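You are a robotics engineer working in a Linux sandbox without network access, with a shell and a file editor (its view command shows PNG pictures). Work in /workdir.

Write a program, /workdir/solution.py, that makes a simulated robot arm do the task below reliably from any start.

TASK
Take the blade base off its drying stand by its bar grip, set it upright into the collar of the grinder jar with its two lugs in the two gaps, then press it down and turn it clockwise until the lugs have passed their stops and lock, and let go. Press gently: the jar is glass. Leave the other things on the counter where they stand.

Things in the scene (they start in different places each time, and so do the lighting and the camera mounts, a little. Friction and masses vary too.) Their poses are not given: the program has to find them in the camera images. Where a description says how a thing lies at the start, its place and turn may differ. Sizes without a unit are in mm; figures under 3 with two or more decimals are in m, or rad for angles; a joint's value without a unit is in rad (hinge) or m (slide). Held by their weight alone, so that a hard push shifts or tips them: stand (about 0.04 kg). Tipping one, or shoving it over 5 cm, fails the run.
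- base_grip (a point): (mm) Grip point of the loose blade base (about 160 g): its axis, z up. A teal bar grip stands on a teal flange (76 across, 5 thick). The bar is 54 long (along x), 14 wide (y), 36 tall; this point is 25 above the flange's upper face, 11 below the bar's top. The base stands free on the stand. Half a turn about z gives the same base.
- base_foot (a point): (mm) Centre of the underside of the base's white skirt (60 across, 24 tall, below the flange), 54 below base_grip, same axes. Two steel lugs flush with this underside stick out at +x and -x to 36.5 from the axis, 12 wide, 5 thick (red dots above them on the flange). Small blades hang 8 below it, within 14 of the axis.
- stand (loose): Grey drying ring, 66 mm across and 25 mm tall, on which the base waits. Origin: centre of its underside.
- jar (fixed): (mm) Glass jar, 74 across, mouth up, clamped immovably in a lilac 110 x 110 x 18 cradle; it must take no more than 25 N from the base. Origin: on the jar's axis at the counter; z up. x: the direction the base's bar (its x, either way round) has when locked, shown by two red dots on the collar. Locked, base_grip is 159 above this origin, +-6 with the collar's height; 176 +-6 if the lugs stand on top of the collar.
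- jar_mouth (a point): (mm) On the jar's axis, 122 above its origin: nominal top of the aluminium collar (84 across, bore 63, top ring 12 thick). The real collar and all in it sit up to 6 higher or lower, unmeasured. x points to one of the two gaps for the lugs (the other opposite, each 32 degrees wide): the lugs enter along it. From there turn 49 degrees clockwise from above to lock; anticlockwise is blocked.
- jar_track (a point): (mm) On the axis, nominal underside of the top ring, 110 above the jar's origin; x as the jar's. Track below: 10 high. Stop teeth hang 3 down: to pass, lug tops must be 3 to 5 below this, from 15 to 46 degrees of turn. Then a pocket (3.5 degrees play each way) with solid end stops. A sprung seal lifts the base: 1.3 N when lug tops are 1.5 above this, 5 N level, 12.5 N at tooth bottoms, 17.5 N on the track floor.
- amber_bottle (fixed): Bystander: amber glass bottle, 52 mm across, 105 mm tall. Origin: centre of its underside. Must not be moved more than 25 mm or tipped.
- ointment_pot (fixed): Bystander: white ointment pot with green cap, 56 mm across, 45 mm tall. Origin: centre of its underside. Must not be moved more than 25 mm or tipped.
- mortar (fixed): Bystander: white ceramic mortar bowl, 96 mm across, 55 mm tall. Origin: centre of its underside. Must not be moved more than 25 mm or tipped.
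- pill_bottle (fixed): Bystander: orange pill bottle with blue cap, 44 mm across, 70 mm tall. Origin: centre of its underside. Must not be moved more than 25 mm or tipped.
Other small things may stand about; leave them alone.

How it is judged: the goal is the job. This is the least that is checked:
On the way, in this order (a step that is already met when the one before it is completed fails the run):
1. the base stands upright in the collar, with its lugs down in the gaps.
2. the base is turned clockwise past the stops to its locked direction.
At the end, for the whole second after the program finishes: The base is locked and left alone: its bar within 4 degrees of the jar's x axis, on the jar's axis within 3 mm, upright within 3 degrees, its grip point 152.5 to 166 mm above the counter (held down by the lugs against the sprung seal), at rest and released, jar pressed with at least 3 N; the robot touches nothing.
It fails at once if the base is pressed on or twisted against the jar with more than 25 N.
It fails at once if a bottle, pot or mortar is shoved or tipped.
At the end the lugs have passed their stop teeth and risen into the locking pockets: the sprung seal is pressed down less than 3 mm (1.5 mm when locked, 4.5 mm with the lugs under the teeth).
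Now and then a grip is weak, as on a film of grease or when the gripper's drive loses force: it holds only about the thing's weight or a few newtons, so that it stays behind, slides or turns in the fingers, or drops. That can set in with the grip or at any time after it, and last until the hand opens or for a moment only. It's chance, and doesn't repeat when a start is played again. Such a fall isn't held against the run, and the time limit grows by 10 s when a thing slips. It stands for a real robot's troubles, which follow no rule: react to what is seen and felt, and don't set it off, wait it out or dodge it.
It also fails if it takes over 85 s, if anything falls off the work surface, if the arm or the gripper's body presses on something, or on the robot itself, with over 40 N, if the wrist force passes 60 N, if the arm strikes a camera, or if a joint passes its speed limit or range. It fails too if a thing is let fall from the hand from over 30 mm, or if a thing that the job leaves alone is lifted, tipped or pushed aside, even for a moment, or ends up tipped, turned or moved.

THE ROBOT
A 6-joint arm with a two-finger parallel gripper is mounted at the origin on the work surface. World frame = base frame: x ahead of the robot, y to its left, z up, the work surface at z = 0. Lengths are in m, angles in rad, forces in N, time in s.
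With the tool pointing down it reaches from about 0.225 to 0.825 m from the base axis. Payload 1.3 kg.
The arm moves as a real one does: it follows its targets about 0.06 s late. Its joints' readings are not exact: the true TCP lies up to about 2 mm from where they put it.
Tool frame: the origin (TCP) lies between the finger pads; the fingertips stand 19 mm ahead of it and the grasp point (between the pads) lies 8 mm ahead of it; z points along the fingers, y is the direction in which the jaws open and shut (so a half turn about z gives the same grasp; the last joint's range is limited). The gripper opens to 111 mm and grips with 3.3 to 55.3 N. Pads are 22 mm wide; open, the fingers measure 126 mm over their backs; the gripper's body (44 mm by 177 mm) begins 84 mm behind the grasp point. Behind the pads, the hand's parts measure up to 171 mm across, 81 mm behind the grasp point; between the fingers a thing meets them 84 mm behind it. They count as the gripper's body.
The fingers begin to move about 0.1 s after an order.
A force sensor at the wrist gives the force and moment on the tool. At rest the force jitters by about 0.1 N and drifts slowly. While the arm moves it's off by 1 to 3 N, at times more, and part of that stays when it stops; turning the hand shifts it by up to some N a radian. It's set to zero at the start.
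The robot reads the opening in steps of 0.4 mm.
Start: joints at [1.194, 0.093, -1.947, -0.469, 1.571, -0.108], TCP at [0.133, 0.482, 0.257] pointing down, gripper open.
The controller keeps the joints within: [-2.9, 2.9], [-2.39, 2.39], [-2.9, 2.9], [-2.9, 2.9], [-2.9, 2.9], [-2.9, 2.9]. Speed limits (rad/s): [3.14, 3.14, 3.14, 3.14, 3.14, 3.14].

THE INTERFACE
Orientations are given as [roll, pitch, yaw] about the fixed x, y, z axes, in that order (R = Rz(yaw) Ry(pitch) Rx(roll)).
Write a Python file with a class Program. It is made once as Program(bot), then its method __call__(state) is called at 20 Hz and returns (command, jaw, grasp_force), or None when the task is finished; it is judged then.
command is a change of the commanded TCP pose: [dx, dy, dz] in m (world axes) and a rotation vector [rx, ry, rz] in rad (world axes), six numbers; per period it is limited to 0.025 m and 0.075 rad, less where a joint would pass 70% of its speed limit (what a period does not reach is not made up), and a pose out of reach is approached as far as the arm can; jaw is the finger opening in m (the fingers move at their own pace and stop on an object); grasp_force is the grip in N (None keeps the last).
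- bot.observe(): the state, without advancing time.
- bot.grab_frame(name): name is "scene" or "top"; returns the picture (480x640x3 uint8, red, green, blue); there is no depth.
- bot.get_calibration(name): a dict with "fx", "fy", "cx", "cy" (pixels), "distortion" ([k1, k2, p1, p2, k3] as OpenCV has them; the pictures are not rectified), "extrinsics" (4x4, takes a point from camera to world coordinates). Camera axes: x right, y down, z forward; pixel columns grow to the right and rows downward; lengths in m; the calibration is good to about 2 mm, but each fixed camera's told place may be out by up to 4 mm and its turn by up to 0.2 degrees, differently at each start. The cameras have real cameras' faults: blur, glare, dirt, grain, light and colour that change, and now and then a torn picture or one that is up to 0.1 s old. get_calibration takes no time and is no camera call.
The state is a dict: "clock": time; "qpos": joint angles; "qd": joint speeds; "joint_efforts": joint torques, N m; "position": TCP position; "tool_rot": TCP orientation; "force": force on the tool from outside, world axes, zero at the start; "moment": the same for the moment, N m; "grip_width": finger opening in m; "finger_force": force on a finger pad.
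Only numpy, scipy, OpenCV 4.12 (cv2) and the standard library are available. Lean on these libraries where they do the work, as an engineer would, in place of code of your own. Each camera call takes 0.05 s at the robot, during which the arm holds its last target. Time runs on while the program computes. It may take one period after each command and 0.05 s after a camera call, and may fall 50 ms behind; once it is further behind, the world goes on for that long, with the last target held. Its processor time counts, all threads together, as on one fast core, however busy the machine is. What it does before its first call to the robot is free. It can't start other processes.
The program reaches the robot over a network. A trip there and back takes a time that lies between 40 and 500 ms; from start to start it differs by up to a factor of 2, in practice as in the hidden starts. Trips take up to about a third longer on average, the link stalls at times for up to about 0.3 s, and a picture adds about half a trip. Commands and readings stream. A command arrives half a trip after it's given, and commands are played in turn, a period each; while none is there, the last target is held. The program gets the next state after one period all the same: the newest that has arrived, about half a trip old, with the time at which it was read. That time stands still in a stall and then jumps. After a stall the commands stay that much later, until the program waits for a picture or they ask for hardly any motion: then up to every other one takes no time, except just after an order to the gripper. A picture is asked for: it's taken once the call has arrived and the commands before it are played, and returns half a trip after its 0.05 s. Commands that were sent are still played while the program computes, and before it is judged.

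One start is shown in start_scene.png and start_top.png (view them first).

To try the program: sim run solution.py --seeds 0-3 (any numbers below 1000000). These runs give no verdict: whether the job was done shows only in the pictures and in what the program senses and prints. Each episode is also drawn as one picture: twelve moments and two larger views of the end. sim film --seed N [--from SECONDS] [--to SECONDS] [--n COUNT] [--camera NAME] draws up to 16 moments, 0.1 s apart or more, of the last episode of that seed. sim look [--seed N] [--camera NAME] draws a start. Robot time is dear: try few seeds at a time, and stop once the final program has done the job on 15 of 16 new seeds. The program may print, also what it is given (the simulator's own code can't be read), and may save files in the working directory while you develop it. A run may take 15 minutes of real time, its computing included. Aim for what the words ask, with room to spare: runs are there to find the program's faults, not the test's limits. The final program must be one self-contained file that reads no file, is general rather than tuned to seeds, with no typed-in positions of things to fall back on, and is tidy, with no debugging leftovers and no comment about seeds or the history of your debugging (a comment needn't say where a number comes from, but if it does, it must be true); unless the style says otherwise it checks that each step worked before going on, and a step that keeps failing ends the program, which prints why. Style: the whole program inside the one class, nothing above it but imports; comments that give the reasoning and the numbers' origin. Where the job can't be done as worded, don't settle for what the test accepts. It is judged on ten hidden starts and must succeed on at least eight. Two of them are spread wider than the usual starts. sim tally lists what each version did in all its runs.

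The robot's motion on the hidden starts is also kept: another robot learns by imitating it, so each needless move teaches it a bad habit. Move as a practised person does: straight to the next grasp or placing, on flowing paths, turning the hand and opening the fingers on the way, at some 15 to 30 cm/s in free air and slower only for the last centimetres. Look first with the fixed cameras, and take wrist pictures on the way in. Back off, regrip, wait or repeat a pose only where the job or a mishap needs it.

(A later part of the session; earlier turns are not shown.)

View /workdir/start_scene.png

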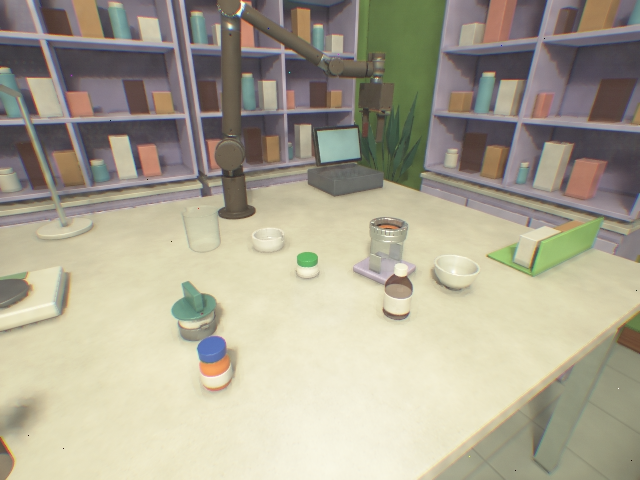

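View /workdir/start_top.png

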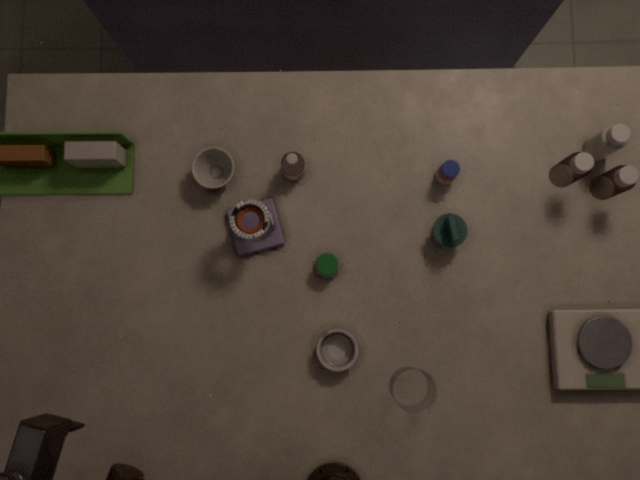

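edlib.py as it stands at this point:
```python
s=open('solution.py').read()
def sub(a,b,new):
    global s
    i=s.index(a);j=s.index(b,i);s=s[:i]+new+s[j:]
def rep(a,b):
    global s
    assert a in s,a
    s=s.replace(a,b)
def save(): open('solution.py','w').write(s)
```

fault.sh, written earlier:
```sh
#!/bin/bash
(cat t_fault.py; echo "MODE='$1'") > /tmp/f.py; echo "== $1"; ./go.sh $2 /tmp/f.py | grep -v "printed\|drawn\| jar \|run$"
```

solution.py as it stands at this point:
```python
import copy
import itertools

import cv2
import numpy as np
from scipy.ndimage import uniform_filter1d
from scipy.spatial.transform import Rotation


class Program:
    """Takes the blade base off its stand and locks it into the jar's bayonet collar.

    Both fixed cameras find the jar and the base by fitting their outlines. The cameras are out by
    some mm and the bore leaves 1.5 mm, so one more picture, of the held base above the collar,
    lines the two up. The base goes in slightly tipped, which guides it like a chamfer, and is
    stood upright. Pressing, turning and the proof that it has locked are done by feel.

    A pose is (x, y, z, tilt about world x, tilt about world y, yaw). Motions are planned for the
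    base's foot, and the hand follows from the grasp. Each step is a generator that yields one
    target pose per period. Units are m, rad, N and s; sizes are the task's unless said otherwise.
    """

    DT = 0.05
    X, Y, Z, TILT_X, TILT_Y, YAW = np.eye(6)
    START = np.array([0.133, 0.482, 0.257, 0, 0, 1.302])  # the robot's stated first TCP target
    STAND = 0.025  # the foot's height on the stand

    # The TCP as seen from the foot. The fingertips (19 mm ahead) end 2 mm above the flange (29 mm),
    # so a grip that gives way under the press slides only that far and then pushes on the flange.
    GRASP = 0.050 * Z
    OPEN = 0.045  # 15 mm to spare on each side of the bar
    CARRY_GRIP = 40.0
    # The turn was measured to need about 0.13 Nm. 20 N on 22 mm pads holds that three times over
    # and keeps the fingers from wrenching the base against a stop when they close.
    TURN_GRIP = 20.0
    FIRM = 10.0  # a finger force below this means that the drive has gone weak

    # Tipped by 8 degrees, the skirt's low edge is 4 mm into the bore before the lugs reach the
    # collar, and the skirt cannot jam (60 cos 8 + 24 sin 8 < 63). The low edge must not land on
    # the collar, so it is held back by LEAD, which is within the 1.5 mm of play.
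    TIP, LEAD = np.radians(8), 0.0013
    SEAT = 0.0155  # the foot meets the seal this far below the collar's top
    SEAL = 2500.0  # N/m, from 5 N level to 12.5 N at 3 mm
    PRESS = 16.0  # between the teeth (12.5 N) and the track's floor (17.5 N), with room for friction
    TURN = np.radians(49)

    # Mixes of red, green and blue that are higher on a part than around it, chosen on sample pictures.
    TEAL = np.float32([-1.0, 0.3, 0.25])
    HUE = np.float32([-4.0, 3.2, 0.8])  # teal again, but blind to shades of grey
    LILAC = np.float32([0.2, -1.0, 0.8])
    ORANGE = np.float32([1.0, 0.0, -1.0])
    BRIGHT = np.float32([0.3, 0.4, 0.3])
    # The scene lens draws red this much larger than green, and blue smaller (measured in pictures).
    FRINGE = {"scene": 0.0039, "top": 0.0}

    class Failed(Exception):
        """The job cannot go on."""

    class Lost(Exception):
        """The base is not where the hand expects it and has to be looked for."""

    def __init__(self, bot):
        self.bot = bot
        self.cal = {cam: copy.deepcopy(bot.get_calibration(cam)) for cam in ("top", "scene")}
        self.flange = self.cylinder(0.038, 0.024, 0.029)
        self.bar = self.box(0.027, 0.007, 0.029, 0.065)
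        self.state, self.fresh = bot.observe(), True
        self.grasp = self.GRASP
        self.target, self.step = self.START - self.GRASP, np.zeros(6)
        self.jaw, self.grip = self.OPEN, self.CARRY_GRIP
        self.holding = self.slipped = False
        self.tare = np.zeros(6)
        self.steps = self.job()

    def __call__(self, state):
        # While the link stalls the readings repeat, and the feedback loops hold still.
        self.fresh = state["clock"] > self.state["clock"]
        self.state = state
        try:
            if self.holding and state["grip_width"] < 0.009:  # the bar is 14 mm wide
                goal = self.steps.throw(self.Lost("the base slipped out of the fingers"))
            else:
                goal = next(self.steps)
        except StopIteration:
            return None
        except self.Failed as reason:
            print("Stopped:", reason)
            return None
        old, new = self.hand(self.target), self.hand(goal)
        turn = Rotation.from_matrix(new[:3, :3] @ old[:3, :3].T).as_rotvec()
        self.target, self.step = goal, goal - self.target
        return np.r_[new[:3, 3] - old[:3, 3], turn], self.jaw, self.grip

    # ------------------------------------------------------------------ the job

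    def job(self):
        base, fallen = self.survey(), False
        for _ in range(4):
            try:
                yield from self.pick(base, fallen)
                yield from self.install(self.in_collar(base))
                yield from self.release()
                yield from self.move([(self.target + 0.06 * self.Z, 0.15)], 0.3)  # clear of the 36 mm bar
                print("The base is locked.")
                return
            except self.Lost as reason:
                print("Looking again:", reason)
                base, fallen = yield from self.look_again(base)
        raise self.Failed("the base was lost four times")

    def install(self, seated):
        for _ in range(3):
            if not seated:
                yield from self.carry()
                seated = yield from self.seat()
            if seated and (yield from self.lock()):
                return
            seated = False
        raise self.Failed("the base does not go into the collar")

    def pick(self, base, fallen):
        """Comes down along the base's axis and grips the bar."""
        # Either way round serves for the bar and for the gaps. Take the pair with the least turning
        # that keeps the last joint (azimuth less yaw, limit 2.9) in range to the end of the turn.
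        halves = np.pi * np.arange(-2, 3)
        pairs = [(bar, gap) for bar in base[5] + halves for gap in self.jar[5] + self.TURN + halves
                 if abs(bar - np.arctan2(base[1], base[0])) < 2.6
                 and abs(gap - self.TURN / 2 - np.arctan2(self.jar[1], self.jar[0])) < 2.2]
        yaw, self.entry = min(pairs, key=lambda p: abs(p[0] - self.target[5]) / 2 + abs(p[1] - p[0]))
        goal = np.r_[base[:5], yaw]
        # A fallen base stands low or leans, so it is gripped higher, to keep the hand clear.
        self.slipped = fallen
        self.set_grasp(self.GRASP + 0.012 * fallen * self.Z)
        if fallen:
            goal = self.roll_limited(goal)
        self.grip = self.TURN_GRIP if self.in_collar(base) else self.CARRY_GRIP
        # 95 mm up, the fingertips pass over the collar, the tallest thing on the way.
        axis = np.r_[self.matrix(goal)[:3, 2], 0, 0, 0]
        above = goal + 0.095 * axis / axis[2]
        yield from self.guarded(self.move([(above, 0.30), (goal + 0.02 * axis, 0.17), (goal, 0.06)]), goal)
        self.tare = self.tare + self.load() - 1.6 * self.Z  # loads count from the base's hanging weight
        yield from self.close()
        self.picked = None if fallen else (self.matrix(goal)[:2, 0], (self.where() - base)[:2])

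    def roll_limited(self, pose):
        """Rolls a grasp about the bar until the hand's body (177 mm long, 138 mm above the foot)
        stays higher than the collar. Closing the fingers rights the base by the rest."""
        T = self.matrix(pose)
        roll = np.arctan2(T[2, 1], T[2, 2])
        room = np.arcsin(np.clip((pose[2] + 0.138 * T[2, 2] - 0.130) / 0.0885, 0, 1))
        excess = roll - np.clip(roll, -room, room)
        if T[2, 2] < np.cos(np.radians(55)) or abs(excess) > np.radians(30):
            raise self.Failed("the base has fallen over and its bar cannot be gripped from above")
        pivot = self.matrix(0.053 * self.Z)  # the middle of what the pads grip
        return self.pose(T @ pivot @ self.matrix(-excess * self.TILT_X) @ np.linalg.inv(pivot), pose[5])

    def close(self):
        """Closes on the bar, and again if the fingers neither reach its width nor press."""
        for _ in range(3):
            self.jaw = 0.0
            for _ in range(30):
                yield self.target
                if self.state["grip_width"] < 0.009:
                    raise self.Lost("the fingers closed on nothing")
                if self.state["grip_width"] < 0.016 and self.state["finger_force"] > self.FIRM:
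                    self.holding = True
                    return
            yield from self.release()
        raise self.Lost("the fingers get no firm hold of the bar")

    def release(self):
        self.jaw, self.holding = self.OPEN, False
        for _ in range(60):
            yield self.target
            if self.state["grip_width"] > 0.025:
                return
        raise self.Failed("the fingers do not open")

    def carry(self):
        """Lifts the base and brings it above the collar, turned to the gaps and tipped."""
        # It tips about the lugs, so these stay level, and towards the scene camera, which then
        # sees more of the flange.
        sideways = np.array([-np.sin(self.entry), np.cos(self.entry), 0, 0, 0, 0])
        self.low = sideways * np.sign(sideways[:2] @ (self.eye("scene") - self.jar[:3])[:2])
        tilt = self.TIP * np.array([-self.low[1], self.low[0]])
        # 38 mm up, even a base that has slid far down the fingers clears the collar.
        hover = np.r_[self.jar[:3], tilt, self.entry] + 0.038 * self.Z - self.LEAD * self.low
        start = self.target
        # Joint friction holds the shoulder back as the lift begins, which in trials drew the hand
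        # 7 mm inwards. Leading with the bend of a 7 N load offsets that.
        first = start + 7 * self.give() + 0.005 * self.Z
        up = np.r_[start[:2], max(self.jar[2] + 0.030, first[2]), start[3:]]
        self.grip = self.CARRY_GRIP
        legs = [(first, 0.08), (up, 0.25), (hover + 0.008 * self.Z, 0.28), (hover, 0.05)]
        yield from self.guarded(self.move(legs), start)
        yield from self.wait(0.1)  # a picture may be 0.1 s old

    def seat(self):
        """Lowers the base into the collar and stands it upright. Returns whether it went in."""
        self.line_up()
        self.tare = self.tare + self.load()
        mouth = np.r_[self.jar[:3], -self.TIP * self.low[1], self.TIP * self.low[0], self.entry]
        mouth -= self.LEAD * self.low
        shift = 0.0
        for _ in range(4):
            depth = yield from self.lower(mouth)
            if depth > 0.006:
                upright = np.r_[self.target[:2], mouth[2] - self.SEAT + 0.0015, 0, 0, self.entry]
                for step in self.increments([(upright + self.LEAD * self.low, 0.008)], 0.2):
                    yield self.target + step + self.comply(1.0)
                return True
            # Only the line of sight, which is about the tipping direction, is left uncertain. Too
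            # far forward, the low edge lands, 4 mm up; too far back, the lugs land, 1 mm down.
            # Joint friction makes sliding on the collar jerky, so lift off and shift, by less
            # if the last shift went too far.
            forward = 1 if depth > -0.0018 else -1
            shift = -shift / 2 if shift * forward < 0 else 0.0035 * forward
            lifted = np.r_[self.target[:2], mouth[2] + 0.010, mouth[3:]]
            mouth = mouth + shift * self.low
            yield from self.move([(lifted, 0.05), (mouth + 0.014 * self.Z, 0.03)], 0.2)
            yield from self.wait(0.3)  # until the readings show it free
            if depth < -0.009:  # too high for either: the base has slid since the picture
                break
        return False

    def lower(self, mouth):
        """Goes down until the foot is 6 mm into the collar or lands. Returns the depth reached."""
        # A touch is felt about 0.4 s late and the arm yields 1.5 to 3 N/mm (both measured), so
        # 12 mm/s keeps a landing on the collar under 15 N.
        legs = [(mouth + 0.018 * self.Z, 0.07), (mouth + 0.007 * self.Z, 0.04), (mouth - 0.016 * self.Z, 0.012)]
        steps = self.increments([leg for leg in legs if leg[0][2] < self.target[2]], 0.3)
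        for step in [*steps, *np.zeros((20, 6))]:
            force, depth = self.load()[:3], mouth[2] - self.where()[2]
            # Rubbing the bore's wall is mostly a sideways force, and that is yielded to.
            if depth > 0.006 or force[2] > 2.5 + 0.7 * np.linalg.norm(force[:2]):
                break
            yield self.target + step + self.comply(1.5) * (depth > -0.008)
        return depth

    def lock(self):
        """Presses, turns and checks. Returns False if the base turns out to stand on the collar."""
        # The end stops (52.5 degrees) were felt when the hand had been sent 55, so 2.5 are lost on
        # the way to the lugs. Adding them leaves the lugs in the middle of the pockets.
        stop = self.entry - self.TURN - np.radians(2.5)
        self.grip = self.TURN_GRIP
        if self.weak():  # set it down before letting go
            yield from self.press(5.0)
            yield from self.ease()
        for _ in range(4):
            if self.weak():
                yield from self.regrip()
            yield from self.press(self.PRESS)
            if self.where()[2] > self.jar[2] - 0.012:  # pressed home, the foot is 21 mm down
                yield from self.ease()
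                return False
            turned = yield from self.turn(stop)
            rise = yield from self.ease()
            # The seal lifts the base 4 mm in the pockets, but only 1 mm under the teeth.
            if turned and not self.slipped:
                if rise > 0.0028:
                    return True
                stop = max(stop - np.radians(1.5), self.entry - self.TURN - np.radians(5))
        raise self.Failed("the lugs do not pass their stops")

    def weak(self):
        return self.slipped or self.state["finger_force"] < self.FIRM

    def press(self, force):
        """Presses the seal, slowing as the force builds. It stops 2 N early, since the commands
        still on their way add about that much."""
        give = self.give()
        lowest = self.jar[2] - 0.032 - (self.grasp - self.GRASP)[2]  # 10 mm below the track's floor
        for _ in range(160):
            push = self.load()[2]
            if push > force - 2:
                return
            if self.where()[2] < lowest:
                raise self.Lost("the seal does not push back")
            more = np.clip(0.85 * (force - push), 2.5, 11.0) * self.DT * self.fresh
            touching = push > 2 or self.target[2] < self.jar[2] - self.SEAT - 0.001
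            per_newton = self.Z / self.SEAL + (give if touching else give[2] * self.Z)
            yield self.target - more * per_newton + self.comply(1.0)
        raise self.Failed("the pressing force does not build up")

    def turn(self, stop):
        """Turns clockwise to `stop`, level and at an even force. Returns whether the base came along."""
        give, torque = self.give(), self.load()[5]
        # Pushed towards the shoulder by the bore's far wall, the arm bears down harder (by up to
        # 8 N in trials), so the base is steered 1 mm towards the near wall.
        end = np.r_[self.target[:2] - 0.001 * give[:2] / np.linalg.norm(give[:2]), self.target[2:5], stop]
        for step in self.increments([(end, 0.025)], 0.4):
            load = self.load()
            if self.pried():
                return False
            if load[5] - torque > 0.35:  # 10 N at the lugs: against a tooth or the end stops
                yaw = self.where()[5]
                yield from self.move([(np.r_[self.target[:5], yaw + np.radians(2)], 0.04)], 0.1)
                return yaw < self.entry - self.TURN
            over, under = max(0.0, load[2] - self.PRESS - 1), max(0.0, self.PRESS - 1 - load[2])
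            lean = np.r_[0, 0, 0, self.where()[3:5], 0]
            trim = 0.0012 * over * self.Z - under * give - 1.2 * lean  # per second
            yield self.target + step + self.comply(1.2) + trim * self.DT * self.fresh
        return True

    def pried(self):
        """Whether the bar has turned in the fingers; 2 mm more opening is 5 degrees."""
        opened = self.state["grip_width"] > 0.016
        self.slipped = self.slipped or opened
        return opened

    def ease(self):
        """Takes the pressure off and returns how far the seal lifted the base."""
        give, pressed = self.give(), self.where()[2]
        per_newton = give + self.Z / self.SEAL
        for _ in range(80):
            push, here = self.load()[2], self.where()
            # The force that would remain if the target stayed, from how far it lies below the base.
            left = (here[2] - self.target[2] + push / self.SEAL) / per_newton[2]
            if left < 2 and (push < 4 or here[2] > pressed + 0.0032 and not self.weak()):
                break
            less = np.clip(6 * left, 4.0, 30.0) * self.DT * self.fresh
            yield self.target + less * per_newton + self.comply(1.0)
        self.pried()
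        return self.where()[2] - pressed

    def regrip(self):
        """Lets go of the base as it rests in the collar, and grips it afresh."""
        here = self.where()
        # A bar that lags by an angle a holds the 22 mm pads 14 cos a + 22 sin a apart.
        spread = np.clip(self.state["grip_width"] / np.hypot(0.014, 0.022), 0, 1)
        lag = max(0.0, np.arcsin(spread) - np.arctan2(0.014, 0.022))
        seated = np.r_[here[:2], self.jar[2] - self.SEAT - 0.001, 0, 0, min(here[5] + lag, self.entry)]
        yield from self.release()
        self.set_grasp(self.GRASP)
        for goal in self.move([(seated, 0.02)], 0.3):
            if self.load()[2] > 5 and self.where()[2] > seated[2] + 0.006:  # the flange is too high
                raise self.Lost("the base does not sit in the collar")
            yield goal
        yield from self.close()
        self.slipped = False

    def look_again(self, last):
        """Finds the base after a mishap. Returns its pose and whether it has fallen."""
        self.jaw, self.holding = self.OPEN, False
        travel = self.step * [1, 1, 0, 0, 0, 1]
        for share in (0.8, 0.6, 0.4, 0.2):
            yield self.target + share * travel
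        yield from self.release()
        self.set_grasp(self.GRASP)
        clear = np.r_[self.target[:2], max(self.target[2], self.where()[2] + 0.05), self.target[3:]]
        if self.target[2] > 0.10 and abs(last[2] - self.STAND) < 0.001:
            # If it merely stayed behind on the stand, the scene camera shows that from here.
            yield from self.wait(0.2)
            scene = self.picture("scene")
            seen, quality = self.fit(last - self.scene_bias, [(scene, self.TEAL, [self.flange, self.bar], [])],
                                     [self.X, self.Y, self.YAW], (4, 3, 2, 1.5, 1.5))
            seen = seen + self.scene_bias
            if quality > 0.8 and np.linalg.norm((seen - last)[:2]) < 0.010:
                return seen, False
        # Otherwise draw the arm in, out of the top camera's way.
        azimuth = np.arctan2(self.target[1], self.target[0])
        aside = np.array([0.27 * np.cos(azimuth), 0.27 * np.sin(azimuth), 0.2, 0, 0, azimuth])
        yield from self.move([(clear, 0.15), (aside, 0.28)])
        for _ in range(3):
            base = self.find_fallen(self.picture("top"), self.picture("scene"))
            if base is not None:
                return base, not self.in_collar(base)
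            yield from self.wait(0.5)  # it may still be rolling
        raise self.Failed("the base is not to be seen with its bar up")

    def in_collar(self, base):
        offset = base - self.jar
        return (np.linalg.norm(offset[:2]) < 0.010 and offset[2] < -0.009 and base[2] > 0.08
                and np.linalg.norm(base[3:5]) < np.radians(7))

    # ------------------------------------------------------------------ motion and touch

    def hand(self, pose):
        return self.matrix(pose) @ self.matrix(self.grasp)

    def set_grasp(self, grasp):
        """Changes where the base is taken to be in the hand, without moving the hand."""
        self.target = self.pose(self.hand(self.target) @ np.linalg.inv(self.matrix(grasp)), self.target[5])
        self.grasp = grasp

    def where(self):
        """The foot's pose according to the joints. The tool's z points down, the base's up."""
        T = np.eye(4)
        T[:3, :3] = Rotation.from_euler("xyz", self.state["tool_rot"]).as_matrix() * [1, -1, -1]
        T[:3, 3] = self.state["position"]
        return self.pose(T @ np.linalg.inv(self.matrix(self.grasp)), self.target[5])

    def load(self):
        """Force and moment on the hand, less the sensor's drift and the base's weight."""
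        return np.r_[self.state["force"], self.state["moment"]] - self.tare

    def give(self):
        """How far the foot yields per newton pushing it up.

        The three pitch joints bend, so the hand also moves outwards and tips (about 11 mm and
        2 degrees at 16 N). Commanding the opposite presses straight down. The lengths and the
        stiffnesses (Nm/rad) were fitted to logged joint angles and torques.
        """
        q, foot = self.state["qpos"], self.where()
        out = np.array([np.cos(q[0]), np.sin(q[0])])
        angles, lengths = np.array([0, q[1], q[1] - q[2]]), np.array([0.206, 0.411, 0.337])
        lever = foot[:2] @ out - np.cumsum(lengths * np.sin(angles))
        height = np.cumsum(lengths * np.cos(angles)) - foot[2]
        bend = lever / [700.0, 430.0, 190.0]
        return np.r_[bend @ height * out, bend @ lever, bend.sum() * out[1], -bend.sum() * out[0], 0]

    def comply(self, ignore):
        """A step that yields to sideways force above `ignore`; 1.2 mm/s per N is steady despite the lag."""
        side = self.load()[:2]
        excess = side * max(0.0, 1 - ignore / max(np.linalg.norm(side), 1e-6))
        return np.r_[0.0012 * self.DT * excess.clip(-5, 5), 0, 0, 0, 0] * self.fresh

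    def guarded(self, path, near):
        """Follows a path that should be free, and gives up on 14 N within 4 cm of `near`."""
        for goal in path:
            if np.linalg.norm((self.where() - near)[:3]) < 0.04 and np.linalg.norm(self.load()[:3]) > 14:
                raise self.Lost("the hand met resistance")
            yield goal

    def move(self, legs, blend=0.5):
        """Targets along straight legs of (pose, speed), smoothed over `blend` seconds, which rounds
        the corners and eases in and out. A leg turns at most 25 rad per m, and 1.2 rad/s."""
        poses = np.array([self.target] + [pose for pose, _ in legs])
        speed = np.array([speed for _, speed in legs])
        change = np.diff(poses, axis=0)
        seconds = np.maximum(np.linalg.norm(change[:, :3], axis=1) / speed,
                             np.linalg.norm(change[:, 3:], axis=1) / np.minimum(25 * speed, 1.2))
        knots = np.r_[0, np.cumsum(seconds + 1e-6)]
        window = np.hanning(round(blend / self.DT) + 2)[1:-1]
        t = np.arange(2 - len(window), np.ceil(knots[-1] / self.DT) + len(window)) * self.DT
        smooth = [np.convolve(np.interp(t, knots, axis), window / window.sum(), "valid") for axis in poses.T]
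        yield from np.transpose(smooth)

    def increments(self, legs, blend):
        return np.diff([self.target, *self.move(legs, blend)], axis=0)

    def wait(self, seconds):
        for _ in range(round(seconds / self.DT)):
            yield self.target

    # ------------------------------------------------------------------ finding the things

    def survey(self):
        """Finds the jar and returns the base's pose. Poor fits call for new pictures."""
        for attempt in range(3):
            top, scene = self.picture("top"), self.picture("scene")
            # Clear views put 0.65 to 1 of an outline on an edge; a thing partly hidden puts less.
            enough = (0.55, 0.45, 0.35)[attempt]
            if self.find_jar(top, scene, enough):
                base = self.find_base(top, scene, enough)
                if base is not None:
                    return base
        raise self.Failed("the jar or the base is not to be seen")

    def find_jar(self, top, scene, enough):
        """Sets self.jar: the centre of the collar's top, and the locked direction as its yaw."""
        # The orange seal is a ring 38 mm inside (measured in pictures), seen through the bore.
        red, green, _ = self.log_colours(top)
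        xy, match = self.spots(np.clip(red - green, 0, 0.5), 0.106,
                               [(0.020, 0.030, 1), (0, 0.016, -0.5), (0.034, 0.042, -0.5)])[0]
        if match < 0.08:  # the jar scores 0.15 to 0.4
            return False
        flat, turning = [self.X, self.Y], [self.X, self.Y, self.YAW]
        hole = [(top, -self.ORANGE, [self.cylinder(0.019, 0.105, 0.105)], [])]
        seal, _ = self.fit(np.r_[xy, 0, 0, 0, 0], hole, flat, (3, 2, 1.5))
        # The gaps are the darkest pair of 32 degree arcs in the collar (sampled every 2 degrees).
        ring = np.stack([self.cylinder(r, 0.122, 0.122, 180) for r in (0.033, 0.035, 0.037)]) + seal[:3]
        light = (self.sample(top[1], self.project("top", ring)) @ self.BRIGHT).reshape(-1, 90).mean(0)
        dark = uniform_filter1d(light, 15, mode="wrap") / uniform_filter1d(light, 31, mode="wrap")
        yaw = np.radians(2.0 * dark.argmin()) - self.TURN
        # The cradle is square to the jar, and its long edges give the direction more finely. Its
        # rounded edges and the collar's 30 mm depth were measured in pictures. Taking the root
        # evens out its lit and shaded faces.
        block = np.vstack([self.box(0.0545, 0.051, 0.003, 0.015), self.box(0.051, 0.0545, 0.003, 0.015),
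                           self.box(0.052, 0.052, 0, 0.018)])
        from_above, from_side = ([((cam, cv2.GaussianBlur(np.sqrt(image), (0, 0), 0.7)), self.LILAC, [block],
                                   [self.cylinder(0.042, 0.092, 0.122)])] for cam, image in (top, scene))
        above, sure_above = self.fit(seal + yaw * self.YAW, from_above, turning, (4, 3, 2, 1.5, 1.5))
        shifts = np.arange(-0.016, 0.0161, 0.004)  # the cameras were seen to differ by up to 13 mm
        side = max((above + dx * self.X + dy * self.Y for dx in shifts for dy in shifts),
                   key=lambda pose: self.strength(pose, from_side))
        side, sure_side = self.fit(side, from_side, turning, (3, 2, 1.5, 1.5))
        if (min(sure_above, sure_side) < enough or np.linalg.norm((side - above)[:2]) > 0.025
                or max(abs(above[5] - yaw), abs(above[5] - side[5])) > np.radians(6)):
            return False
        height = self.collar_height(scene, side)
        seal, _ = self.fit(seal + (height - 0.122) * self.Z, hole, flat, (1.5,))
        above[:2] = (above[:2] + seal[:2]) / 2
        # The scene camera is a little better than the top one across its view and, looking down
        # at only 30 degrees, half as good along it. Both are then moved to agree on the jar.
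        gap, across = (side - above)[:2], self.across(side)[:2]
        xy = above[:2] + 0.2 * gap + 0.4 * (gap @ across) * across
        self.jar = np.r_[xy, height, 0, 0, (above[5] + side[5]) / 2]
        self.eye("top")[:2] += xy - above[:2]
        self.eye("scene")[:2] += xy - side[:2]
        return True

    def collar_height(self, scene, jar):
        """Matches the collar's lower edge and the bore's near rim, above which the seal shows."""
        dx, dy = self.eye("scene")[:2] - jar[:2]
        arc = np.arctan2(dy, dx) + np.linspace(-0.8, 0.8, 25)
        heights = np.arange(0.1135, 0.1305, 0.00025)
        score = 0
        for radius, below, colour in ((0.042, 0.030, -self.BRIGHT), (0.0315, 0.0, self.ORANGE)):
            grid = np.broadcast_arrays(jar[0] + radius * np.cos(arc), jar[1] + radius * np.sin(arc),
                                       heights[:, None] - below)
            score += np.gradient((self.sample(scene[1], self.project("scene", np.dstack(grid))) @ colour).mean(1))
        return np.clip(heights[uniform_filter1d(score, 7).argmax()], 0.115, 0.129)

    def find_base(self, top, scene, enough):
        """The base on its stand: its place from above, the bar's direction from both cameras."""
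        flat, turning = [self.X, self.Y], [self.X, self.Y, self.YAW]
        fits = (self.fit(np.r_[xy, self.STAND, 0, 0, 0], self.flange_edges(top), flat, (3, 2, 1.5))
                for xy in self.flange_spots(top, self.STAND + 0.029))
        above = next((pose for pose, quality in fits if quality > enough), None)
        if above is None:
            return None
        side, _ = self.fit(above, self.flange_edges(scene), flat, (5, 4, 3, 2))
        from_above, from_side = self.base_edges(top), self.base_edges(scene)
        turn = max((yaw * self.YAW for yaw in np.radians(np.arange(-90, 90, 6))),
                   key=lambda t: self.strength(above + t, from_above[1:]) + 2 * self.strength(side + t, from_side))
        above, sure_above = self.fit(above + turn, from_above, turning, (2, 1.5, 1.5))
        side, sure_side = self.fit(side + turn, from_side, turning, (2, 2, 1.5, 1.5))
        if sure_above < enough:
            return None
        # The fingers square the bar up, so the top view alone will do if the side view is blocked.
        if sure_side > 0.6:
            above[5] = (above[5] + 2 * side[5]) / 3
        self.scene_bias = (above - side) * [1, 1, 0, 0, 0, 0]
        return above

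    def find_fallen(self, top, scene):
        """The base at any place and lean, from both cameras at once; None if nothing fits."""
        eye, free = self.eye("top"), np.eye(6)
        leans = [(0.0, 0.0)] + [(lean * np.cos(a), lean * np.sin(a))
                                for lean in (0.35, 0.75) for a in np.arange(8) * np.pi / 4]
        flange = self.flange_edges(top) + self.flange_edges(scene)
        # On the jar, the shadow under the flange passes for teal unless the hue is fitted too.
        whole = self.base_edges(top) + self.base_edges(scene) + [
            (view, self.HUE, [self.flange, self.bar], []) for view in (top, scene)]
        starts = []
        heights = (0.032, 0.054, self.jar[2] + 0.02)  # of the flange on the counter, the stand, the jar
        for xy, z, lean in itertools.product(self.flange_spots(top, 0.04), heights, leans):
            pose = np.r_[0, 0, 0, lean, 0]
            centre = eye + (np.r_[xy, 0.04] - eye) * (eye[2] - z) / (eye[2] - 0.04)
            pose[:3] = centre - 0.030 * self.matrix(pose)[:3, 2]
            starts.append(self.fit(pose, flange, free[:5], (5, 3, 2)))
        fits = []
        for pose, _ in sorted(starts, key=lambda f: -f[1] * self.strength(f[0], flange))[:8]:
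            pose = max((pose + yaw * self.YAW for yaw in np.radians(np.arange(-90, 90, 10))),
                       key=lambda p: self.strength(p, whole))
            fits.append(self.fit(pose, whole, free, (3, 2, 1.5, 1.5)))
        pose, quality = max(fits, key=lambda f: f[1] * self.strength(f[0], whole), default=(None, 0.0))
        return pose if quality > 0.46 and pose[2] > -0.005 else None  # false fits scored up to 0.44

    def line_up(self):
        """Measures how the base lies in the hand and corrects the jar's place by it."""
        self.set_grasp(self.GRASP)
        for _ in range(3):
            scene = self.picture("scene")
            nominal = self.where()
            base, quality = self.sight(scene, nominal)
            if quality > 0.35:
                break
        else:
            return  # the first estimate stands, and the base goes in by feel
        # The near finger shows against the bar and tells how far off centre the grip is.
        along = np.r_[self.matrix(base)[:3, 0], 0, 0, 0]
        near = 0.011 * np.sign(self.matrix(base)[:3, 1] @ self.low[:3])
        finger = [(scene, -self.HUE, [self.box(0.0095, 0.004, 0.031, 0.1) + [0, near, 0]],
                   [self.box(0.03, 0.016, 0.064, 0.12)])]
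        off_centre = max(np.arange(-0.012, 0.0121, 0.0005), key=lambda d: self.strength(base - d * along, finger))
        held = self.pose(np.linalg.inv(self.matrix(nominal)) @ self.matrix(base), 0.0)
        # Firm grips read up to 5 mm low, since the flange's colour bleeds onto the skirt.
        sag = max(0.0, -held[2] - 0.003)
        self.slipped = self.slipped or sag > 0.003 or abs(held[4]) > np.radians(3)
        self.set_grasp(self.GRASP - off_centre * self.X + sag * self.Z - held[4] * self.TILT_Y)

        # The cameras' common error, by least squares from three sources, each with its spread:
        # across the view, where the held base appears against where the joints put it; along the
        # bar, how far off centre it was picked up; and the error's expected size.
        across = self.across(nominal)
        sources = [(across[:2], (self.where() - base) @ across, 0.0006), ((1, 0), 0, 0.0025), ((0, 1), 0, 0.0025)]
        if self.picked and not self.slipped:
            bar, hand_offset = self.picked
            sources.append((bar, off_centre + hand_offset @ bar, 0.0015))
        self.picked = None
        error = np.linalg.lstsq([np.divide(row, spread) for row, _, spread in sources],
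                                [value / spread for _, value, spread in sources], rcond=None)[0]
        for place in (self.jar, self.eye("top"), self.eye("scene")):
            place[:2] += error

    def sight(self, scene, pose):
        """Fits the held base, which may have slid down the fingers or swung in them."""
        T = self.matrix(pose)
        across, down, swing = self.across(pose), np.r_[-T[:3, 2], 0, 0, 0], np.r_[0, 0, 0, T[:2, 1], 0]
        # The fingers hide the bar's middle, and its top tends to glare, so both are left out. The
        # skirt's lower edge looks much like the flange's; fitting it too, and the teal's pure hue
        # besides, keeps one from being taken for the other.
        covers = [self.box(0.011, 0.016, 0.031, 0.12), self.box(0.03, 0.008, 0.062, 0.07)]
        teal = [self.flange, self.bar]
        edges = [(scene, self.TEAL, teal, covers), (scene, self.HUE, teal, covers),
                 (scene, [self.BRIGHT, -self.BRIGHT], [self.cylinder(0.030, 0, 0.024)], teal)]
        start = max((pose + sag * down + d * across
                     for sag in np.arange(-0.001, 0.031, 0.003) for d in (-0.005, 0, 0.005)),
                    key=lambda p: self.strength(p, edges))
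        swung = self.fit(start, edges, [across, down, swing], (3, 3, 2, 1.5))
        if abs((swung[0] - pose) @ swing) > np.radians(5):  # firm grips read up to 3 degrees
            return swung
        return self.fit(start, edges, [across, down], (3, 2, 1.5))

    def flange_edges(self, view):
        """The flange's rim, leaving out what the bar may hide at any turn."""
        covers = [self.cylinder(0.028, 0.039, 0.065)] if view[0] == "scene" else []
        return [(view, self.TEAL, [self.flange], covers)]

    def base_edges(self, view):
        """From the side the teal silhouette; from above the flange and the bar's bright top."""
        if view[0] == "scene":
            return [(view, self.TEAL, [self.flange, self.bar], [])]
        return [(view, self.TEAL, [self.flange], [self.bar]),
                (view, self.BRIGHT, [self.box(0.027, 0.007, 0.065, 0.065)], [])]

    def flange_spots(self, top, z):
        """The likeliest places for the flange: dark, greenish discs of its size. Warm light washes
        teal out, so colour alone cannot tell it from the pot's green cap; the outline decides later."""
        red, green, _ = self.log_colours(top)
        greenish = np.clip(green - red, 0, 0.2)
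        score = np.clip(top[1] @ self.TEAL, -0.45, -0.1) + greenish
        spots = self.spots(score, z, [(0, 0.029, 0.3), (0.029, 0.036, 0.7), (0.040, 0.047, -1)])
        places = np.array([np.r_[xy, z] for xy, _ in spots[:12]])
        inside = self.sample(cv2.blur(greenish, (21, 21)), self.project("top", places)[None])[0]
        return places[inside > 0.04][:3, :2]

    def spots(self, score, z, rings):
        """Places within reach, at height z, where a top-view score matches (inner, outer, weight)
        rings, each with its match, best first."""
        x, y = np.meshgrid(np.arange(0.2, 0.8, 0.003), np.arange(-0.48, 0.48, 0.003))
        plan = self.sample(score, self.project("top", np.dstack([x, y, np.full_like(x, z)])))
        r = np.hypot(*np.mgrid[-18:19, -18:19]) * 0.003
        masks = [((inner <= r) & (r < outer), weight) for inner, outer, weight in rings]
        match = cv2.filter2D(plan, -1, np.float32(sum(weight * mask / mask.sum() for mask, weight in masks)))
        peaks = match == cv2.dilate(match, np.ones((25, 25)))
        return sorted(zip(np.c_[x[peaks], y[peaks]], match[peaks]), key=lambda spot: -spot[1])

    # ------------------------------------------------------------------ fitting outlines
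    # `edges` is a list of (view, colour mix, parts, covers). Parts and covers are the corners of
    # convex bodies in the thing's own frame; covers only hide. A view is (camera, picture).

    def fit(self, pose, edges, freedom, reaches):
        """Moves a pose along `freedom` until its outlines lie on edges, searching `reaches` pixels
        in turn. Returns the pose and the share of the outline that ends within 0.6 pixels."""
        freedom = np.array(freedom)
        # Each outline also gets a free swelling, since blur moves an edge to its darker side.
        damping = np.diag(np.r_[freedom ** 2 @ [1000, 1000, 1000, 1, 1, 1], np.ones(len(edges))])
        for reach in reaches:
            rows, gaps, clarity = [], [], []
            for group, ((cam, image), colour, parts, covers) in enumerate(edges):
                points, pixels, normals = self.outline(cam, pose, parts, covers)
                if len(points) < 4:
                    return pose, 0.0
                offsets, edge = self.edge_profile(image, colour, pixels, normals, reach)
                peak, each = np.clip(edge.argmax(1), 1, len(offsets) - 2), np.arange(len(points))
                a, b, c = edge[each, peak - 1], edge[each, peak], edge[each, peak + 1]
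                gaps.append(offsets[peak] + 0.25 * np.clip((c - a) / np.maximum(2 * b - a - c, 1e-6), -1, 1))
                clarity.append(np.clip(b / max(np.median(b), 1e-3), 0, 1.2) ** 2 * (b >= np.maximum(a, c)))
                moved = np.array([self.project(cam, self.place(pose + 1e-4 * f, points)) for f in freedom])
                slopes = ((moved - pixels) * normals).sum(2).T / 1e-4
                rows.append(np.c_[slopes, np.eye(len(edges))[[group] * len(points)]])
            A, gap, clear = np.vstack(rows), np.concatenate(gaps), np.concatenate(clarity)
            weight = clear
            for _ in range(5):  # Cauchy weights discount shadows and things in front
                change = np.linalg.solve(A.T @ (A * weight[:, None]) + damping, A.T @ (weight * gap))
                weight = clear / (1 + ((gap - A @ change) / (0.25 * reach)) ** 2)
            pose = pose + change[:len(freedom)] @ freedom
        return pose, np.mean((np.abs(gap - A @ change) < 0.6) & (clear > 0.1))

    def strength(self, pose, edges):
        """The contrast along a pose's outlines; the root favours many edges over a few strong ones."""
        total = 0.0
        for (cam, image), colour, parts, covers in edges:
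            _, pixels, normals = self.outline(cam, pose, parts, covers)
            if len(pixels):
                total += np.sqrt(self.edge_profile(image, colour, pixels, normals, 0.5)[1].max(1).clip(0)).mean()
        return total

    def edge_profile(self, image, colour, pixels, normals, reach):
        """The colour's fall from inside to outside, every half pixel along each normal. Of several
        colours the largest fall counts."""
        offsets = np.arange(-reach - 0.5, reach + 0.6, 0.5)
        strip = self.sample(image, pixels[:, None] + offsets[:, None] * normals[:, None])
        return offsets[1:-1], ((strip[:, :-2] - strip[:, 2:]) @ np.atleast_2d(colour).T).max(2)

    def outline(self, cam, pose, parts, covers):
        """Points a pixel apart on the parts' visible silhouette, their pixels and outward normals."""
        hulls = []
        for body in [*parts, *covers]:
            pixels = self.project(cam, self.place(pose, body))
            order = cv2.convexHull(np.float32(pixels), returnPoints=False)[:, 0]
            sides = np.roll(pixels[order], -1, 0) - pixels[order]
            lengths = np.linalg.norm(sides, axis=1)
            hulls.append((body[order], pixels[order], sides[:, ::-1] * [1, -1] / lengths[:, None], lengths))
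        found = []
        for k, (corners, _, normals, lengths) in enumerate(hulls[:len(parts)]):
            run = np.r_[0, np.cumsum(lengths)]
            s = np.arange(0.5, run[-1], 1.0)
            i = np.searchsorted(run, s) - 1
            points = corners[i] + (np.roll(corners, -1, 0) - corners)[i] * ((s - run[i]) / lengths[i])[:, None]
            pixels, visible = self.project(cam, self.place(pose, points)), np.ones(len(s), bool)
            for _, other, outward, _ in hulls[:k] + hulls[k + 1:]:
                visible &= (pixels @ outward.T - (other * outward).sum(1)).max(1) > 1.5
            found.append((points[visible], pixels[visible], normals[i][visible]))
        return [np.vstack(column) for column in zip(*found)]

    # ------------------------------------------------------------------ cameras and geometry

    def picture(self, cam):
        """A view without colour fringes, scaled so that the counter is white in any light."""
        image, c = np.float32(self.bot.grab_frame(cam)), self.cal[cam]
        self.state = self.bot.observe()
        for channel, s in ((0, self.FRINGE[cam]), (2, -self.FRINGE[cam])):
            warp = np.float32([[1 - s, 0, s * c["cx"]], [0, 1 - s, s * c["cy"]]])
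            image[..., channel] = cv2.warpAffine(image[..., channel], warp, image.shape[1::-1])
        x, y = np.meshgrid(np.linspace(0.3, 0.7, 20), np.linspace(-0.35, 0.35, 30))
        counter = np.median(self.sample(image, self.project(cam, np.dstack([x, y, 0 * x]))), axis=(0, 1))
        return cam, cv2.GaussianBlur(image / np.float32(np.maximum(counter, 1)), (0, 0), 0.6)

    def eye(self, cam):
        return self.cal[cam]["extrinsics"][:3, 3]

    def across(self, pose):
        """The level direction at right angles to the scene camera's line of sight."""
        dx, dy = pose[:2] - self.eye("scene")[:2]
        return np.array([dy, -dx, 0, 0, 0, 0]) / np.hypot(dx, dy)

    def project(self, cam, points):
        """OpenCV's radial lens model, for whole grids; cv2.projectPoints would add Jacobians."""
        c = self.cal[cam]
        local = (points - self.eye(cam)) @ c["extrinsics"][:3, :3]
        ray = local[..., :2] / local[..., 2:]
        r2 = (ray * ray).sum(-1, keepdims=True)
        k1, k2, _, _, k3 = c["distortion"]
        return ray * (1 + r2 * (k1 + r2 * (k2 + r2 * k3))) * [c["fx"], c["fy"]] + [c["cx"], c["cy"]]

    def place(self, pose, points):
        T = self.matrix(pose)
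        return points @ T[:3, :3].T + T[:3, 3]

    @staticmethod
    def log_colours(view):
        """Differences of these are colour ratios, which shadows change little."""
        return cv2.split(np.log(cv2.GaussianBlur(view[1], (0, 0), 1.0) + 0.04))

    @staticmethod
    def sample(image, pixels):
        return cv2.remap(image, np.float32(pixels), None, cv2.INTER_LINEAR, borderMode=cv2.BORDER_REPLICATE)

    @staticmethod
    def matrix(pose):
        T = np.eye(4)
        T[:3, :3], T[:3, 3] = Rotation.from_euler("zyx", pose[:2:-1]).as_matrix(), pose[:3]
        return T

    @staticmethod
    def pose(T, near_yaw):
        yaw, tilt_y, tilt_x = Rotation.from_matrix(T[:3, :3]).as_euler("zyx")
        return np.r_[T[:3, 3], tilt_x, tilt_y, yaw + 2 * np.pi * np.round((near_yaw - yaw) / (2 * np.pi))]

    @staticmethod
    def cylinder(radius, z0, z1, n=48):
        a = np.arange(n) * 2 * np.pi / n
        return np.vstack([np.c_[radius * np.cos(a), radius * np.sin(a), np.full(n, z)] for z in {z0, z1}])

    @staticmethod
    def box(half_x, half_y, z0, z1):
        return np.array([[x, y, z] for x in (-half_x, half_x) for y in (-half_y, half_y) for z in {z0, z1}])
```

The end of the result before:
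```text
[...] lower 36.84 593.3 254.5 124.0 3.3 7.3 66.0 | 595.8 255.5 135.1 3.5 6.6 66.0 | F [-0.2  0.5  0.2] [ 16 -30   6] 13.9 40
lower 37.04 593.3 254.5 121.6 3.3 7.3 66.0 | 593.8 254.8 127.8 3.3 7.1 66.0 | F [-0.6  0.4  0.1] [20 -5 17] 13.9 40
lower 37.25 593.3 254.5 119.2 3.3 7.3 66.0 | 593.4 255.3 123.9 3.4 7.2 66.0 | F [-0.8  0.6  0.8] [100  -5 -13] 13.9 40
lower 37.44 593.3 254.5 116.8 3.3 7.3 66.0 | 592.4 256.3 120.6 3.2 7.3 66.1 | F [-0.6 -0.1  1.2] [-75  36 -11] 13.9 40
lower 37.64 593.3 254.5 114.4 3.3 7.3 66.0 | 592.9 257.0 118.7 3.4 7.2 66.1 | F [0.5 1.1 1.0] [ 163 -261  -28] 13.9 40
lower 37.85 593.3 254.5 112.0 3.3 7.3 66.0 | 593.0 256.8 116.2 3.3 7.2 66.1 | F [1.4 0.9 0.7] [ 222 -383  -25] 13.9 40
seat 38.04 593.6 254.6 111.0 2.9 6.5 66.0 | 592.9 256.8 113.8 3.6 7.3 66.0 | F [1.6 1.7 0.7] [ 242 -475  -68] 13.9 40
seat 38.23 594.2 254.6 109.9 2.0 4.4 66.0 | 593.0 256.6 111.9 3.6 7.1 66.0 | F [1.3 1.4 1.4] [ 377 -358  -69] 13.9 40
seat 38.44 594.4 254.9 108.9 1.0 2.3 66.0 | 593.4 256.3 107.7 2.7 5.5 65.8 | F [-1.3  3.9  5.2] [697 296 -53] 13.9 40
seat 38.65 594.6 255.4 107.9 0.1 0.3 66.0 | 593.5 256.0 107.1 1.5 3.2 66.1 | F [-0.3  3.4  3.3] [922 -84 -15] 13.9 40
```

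```bash
cd /workdir && cat > land.py <<'E'
import pickle,sys,numpy as np,glob
from scipy.spatial.transform import Rotation as R
np.set_printoptions(precision=1,suppress=True,linewidth=200)
for sd in sys.argv[1:]:
    cal,log,pics=pickle.load(open('data/run_%s.pkl'%sd,'rb'))[:3]
    for i in range(1,len(log)):
        if log[i-1][0]=='lower' and log[i][0]=='seat' and log[i][1][2]>=log[i-1][1][2]:
            pre=np.mean([e[4] for e in log[i-12:i-4]],0)
            es=[e for e in log[i-1:i+16] if e[4][2]-pre[2]>4]
            if not es: continue
            t=log[i][1]; low=np.array([t[4],-t[3]]);low/=np.linalg.norm(low); ac=np.array([-low[1],low[0]])
            L=np.array([e[4]-pre for e in es])
            # fit lever
            A=np.zeros((2*len(L),3));b=np.r_[L[:,3],L[:,4]]
            A[:len(L),1]=L[:,2];A[:len(L),2]=-L[:,1];A[len(L):,0]=-L[:,2];A[len(L):,2]=L[:,0]
            r=np.linalg.lstsq(A,b,rcond=None)[0]
            out=[]
            for h in (.21,.23):
                m=L.mean(0); xy=np.array([-h*m[0]-m[4], m[3]-h*m[1]])/m[2]
                out.append(np.array([xy@low,xy@ac])*1e3)
            print(sd,'%.1f'%log[i][2]['clock'],'z %.1f'%(log[i][3][2]*1e3),'n',len(L),'fit',np.array([r[:2]@low,r[:2]@ac,r[2]])*1e3,*out, 'pos',np.array([log[i][3][:2]@low,log[i][3][:2]@ac])*1e3)
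E
python3 land.py 48 40 45 41 23 44
```

```text
48 13.4 z 123.3 n 11 fit [  -0.9    1.  -203. ] [-0.3  1.8] [1.5 3.8] pos [444.9 473.1]
48 15.5 z 123.3 n 10 fit [  -1.3   -2.2 -241.5] [-3.  -4.5] [-1.7 -3.2] pos [448.7 473. ]
48 17.6 z 123.0 n 9 fit [   2.6   -0.9 -250. ] [ 4.1 -0.6] [ 3.8 -0.7] pos [452.8 472.3]
48 19.8 z 122.7 n 10 fit [  -7.6   -5.2 -199.9] [-8.  -4.8] [-8.8 -4.7] pos [455.7 473. ]
48 23.5 z 125.8 n 12 fit [   0.7   -6.7 -216.2] [-0.2 -5.6] [ 1.3 -4.5] pos [444.9 472.6]
48 25.5 z 125.7 n 12 fit [   5.4   -7.5 -214.2] [ 5.  -7.5] [ 7.4 -6.1] pos [441.8 473.1]
48 27.5 z 124.6 n 4 fit [ -21.4  -21.8 -149.4] [-24.9 -25.8] [-26.  -27.3] pos [437.8 473. ]
48 29.7 z 121.4 n 10 fit [ -41.3  -20.  -207.6] [-42.  -19.7] [-43.2 -20.7] pos [433.7 473.5]
48 33.4 z 125.8 n 10 fit [  -7.6    2.8 -235.8] [-9.1  0.4] [-8.6  2.5] pos [446.4 474.3]
48 35.3 z 125.7 n 11 fit [   7.6   -5.9 -243.1] [ 4.1 -7.9] [ 6.6 -6.7] pos [442.8 475.1]
40 8.7 z 123.9 n 9 fit [ -37.8   -4.8 -226.6] [-36.3  -5.5] [-37.4  -5.1] pos [169.3 494.6]
45 10.0 z 129.2 n 11 fit [  -1.5   11.3 -236.8] [-3.7  9.6] [-2.4 11.1] pos [494.2 346.1]
```

```bash
cd /workdir && cat > land.py <<'E'
import pickle,sys,numpy as np,glob
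np.set_printoptions(precision=0,suppress=True,linewidth=200)
for sd in sys.argv[1:]:
    cal,log,pics=pickle.load(open('data/run_%s.pkl'%sd,'rb'))[:3]
    for i in range(1,len(log)):
        if log[i-1][0]=='lower' and log[i][0]=='seat' and log[i][1][2]>=log[i-1][1][2]:
            t=log[i][1]; low=np.array([t[4],-t[3]]);low/=np.linalg.norm(low); ac=np.array([-low[1],low[0]])
            out=[]
            for pre in (np.zeros(6),np.mean([e[4] for e in log[i-12:i-4]],0),np.median([e[4] for e in log[i-12:i]],0)):
                L=np.array([e[4]-pre for e in log[i-1:i+16]]); L=L[L[:,2]>L[:,2].max()/2]
                h=.22;m=L.mean(0); xy=np.array([-h*m[0]-m[4], m[3]-h*m[1]])/m[2]+h*np.sin(np.radians(8))*low
                out.append(np.array([xy@low,xy@ac])*1e3)
            print(sd,'%.1f'%log[i][2]['clock'],'z %.1f'%(log[i][3][2]*1e3),'n',len(L),*out, 'pos',np.array([log[i][3][:2]@low,log[i][3][:2]@ac])*1e3)
E
python3 land.py 48 40 45 41 23 44
```

```text
48 13.4 z 123.3 n 10 [ 35. -12.] [31.  3.] [29.  6.] pos [445. 473.]
48 15.5 z 123.3 n 9 [ 41. -13.] [27. -4.] [25. -2.] pos [449. 473.]
48 17.6 z 123.0 n 10 [ 42. -16.] [35. -1.] [29. -3.] pos [453. 472.]
48 19.8 z 122.7 n 10 [ 37. -19.] [22. -5.] [22. -2.] pos [456. 473.]
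48 23.5 z 125.8 n 10 [42.  7.] [33. -6.] [33. -6.] pos [445. 473.]
48 25.5 z 125.7 n 10 [48. -2.] [36. -7.] [ 33. -10.] pos [442. 473.]
48 27.5 z 124.6 n 9 [38. -3.] [ -6. -33.] [-25. -46.] pos [438. 473.]
48 29.7 z 121.4 n 9 [  8. -11.] [-12. -20.] [-15. -21.] pos [434. 474.]
48 33.4 z 125.8 n 10 [40.  1.] [22.  1.] [25. -3.] pos [446. 474.]
48 35.3 z 125.7 n 10 [36. -2.] [35. -6.] [32. -6.] pos [443. 475.]
40 8.7 z 123.9 n 9 [ -3. -11.] [-6. -5.] [-5. -7.] pos [169. 495.]
45 10.0 z 129.2 n 9 [26. -4.] [29. 10.] [28. 11.] pos [494. 346.]
```

```bash
cd /workdir && cat > e.py <<'E'
from edlib import *
sub('''        mouth = np.r_[self.jar[:3], -self.TIP''','''    def lock(self):''','''        shift = 0.0
        for _ in range(4):
            mouth = np.r_[self.jar[:3], -self.TIP * self.low[1], self.TIP * self.low[0], self.entry]
            mouth -= self.LEAD * self.low
            depth, unloaded = yield from self.lower(mouth)
            if depth > 0.006:
                upright = np.r_[self.target[:2], mouth[2] - self.SEAT + 0.0015, 0, 0, self.entry]
                for step in self.increments([(upright + self.LEAD * self.low, 0.008)], 0.2):
                    yield self.target + step + self.comply(1.0)
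                return True
            # Joint friction makes sliding on the collar jerky, so lift off and shift.
            touch = yield from self.lift_off(mouth, unloaded)
            if depth < -0.009:  # too high for a mere miss: the base has slid since the picture
                break
            # Only the line of sight, which is about the tipping direction, is left uncertain. Too
            # far forward, the low edge lands, 30 mm ahead of the axis; too far back, the lugs do.
            forward = 1 if touch @ self.low[:2] < 0.012 else -1
            shift = -shift / 2 if shift * forward < 0 else 0.0035 * forward  # less after overshooting
            self.jar += shift * self.low
        return False

    def lower(self, mouth):
        """Goes down until the foot is 6 mm into the collar or lands. Returns the depth reached and
        what the force sensor read just before."""
        # A touch is felt about 0.4 s late and the arm yields 1.5 to 3 N/mm (both measured), so
        # 12 mm/s keeps a landing on the collar under 15 N.
        legs = [(mouth + 0.018 * self.Z, 0.07), (mouth + 0.007 * self.Z, 0.04), (mouth - 0.016 * self.Z, 0.012)]
        steps, loads = self.increments([leg for leg in legs if leg[0][2] < self.target[2]], 0.3), []
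        for step in [*steps, *np.zeros((20, 6))]:
            loads.append(self.load())
            force, depth = loads[-1][:3], mouth[2] - self.where()[2]
            # Rubbing the bore's wall is mostly a sideways force, and that is yielded to.
            if depth > 0.006 or force[2] > 2.5 + 0.7 * np.linalg.norm(force[:2]):
                break
            yield self.target + step + self.comply(1.5) * (depth > -0.008)
        return depth, np.median(loads[-12:], axis=0)

    def lift_off(self, mouth, unloaded):
        """Lifts the landed base clear and returns where it touched, as seen from its axis."""
        clear, loads = np.r_[self.target[:2], max(mouth[2], self.where()[2]) + 0.012, mouth[3:]], []
        for goal in itertools.chain(self.move([(clear, 0.05)], 0.2), self.wait(1.0)):
            loads.append(self.load() - unloaded)
            if len(loads) > 12 and loads[-1][2] < 1.5:
                break
            yield goal
        loads = np.array(loads)
        fx, fy, fz, mx, my, _ = loads[loads[:, 2] >= np.percentile(loads[:, 2], 50)].mean(0)
        # Moments are about the sensor, 0.22 up the tipped axis from the foot (fitted to landings).
        return np.array([-my - 0.22 * fx, mx - 0.22 * fy]) / max(fz, 1.0) + 0.22 * self.TIP * self.low[:2]

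''')
save()
E
python3 e.py; ./fault.sh off_6_-2 48; ./fault.sh off_-5_0 40;  ./fault.sh pry 44; ./fault.sh off_5_0 41
```

```text
== off_6_-2
seed 48: ran (22.15 s, 0.17 s of it while the program computed)
  peaks : {'wrist_N': 12.23, 'joint_speed': 0.31}
      sight [-3.6 -2.5 -4.1 0.0 0.0 0.0] 0.66 grasp [4.0 0.0 51.4 0.0 0.0 0.0] err [-1.9  2.9] 
    The base is locked.
      pick@0.0 | carry@4.7 | lower@7.6 z4 xy2 m0.03 d2.6 | seat@9.6 z11 xy4 m0.05 d3.1 | lower@10.3 z1 xy1 m0.02 d2.7 | seat@11.6 z9 xy3 m0.07 d2.8 | lower@12.2 z1 xy1 m0.03 d-5.9 | seat@13.9 z3 xy2 m0.04 d-14.8 | press@14.8 z14 xy4 m0.02 d-21.9 | turn@16.4 z15 xy2 m0.11 d-22.3 | ease@18.2 z15 xy2 m0.11 d-19.4 | release@19.6 z5 xy6 m0.11 d-18.2 | go@20.0
== off_-5_0
seed 40: ran (21.12 s, 0.18 s of it while the program computed)
  peaks : {'wrist_N': 12.8, 'joint_speed': 0.26}
      sight [0.5 0.4 1.0 0.0 0.0 0.0] 0.71 grasp [-3.0 0.0 50.0 0.0 0.0 0.0] err [2.5 0.8] 
    The base is locked.
      pick@0.0 | carry@4.6 | lower@6.7 z2 xy1 m0.03 d-0.0 | seat@8.7 z10 xy2 m0.06 d0.4 | lower@9.3 z2 xy1 m0.04 d-0.8 | seat@10.7 z11 xy7 m0.19 d-1.1 | lower@11.3 z1 xy1 m0.03 d-5.4 | seat@12.9 z0 xy2 m0.03 d-13.7 | press@13.8 z14 xy2 m0.03 d-20.3 | turn@15.5 z16 xy2 m0.12 d-20.8 | ease@17.3 z16 xy1 m0.09 d-17.6 | release@18.5 z6 xy2 m0.03 d-15.0 | go@18.9
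== pry
seed 44: ran (21.92 s, 0.21 s of it while the program computed)
  peaks : {'wrist_N': 12.81, 'joint_speed': 0.28}
      sight [-1.6 -1.8 -1.2 0.0 0.0 0.0] 0.60 grasp [0.5 0.0 50.0 0.0 0.0 0.0] err [-0.1  2.1] 
    The base is locked.
      pick@0.0 | carry@5.0 W14-14 f30 | lower@7.2 z1 xy1 m0.03 d-5.8 | seat@9.6 z4 xy1 m0.03 d-16.2 | press@10.4 z14 xy4 m0.03 d-21.4 | turn@12.0 z16 xy1 m0.10 d-21.9 | ease@12.7 z13 xy6 m0.11 d-23.5 | release@13.6 z2 xy2 m0.10 d-18.2 | regrip@14.1 z2 xy1 m0.03 d-15.6 | press@15.1 z14 xy7 m0.11 d-19.3 | turn@16.7 z16 xy1 m0.11 d-19.7 | ease@18.0 z16 xy1 m0.09 d-16.6 | release@19.2 z7 xy2 m0.02 d-15.6 | go@19.6
== off_5_0
seed 41: ran (17.47 s, 0.19 s of it while the program computed)
  peaks : {'wrist_N': 16.87, 'joint_speed': 0.37}
      sight [2.1 4.2 2.4 0.0 0.0 0.0] 0.72 grasp [-4.5 0.0 50.0 0.0 0.0 0.0] err [ 2.5 -1. ] 
    The base is locked.
      pick@0.0 | carry@4.9 | lower@7.1 z1 xy1 m0.04 d-5.8 | seat@9.8 z5 xy3 m0.03 d-15.0 | press@10.6 z14 xy2 m0.04 d-21.0 | turn@12.3 z20 xy2 m0.09 d-22.0 | ease@14.1 z17 xy3 m0.08 d-18.8 | release@14.8 z8 xy3 m0.04 d-21.2 | go@15.2
```

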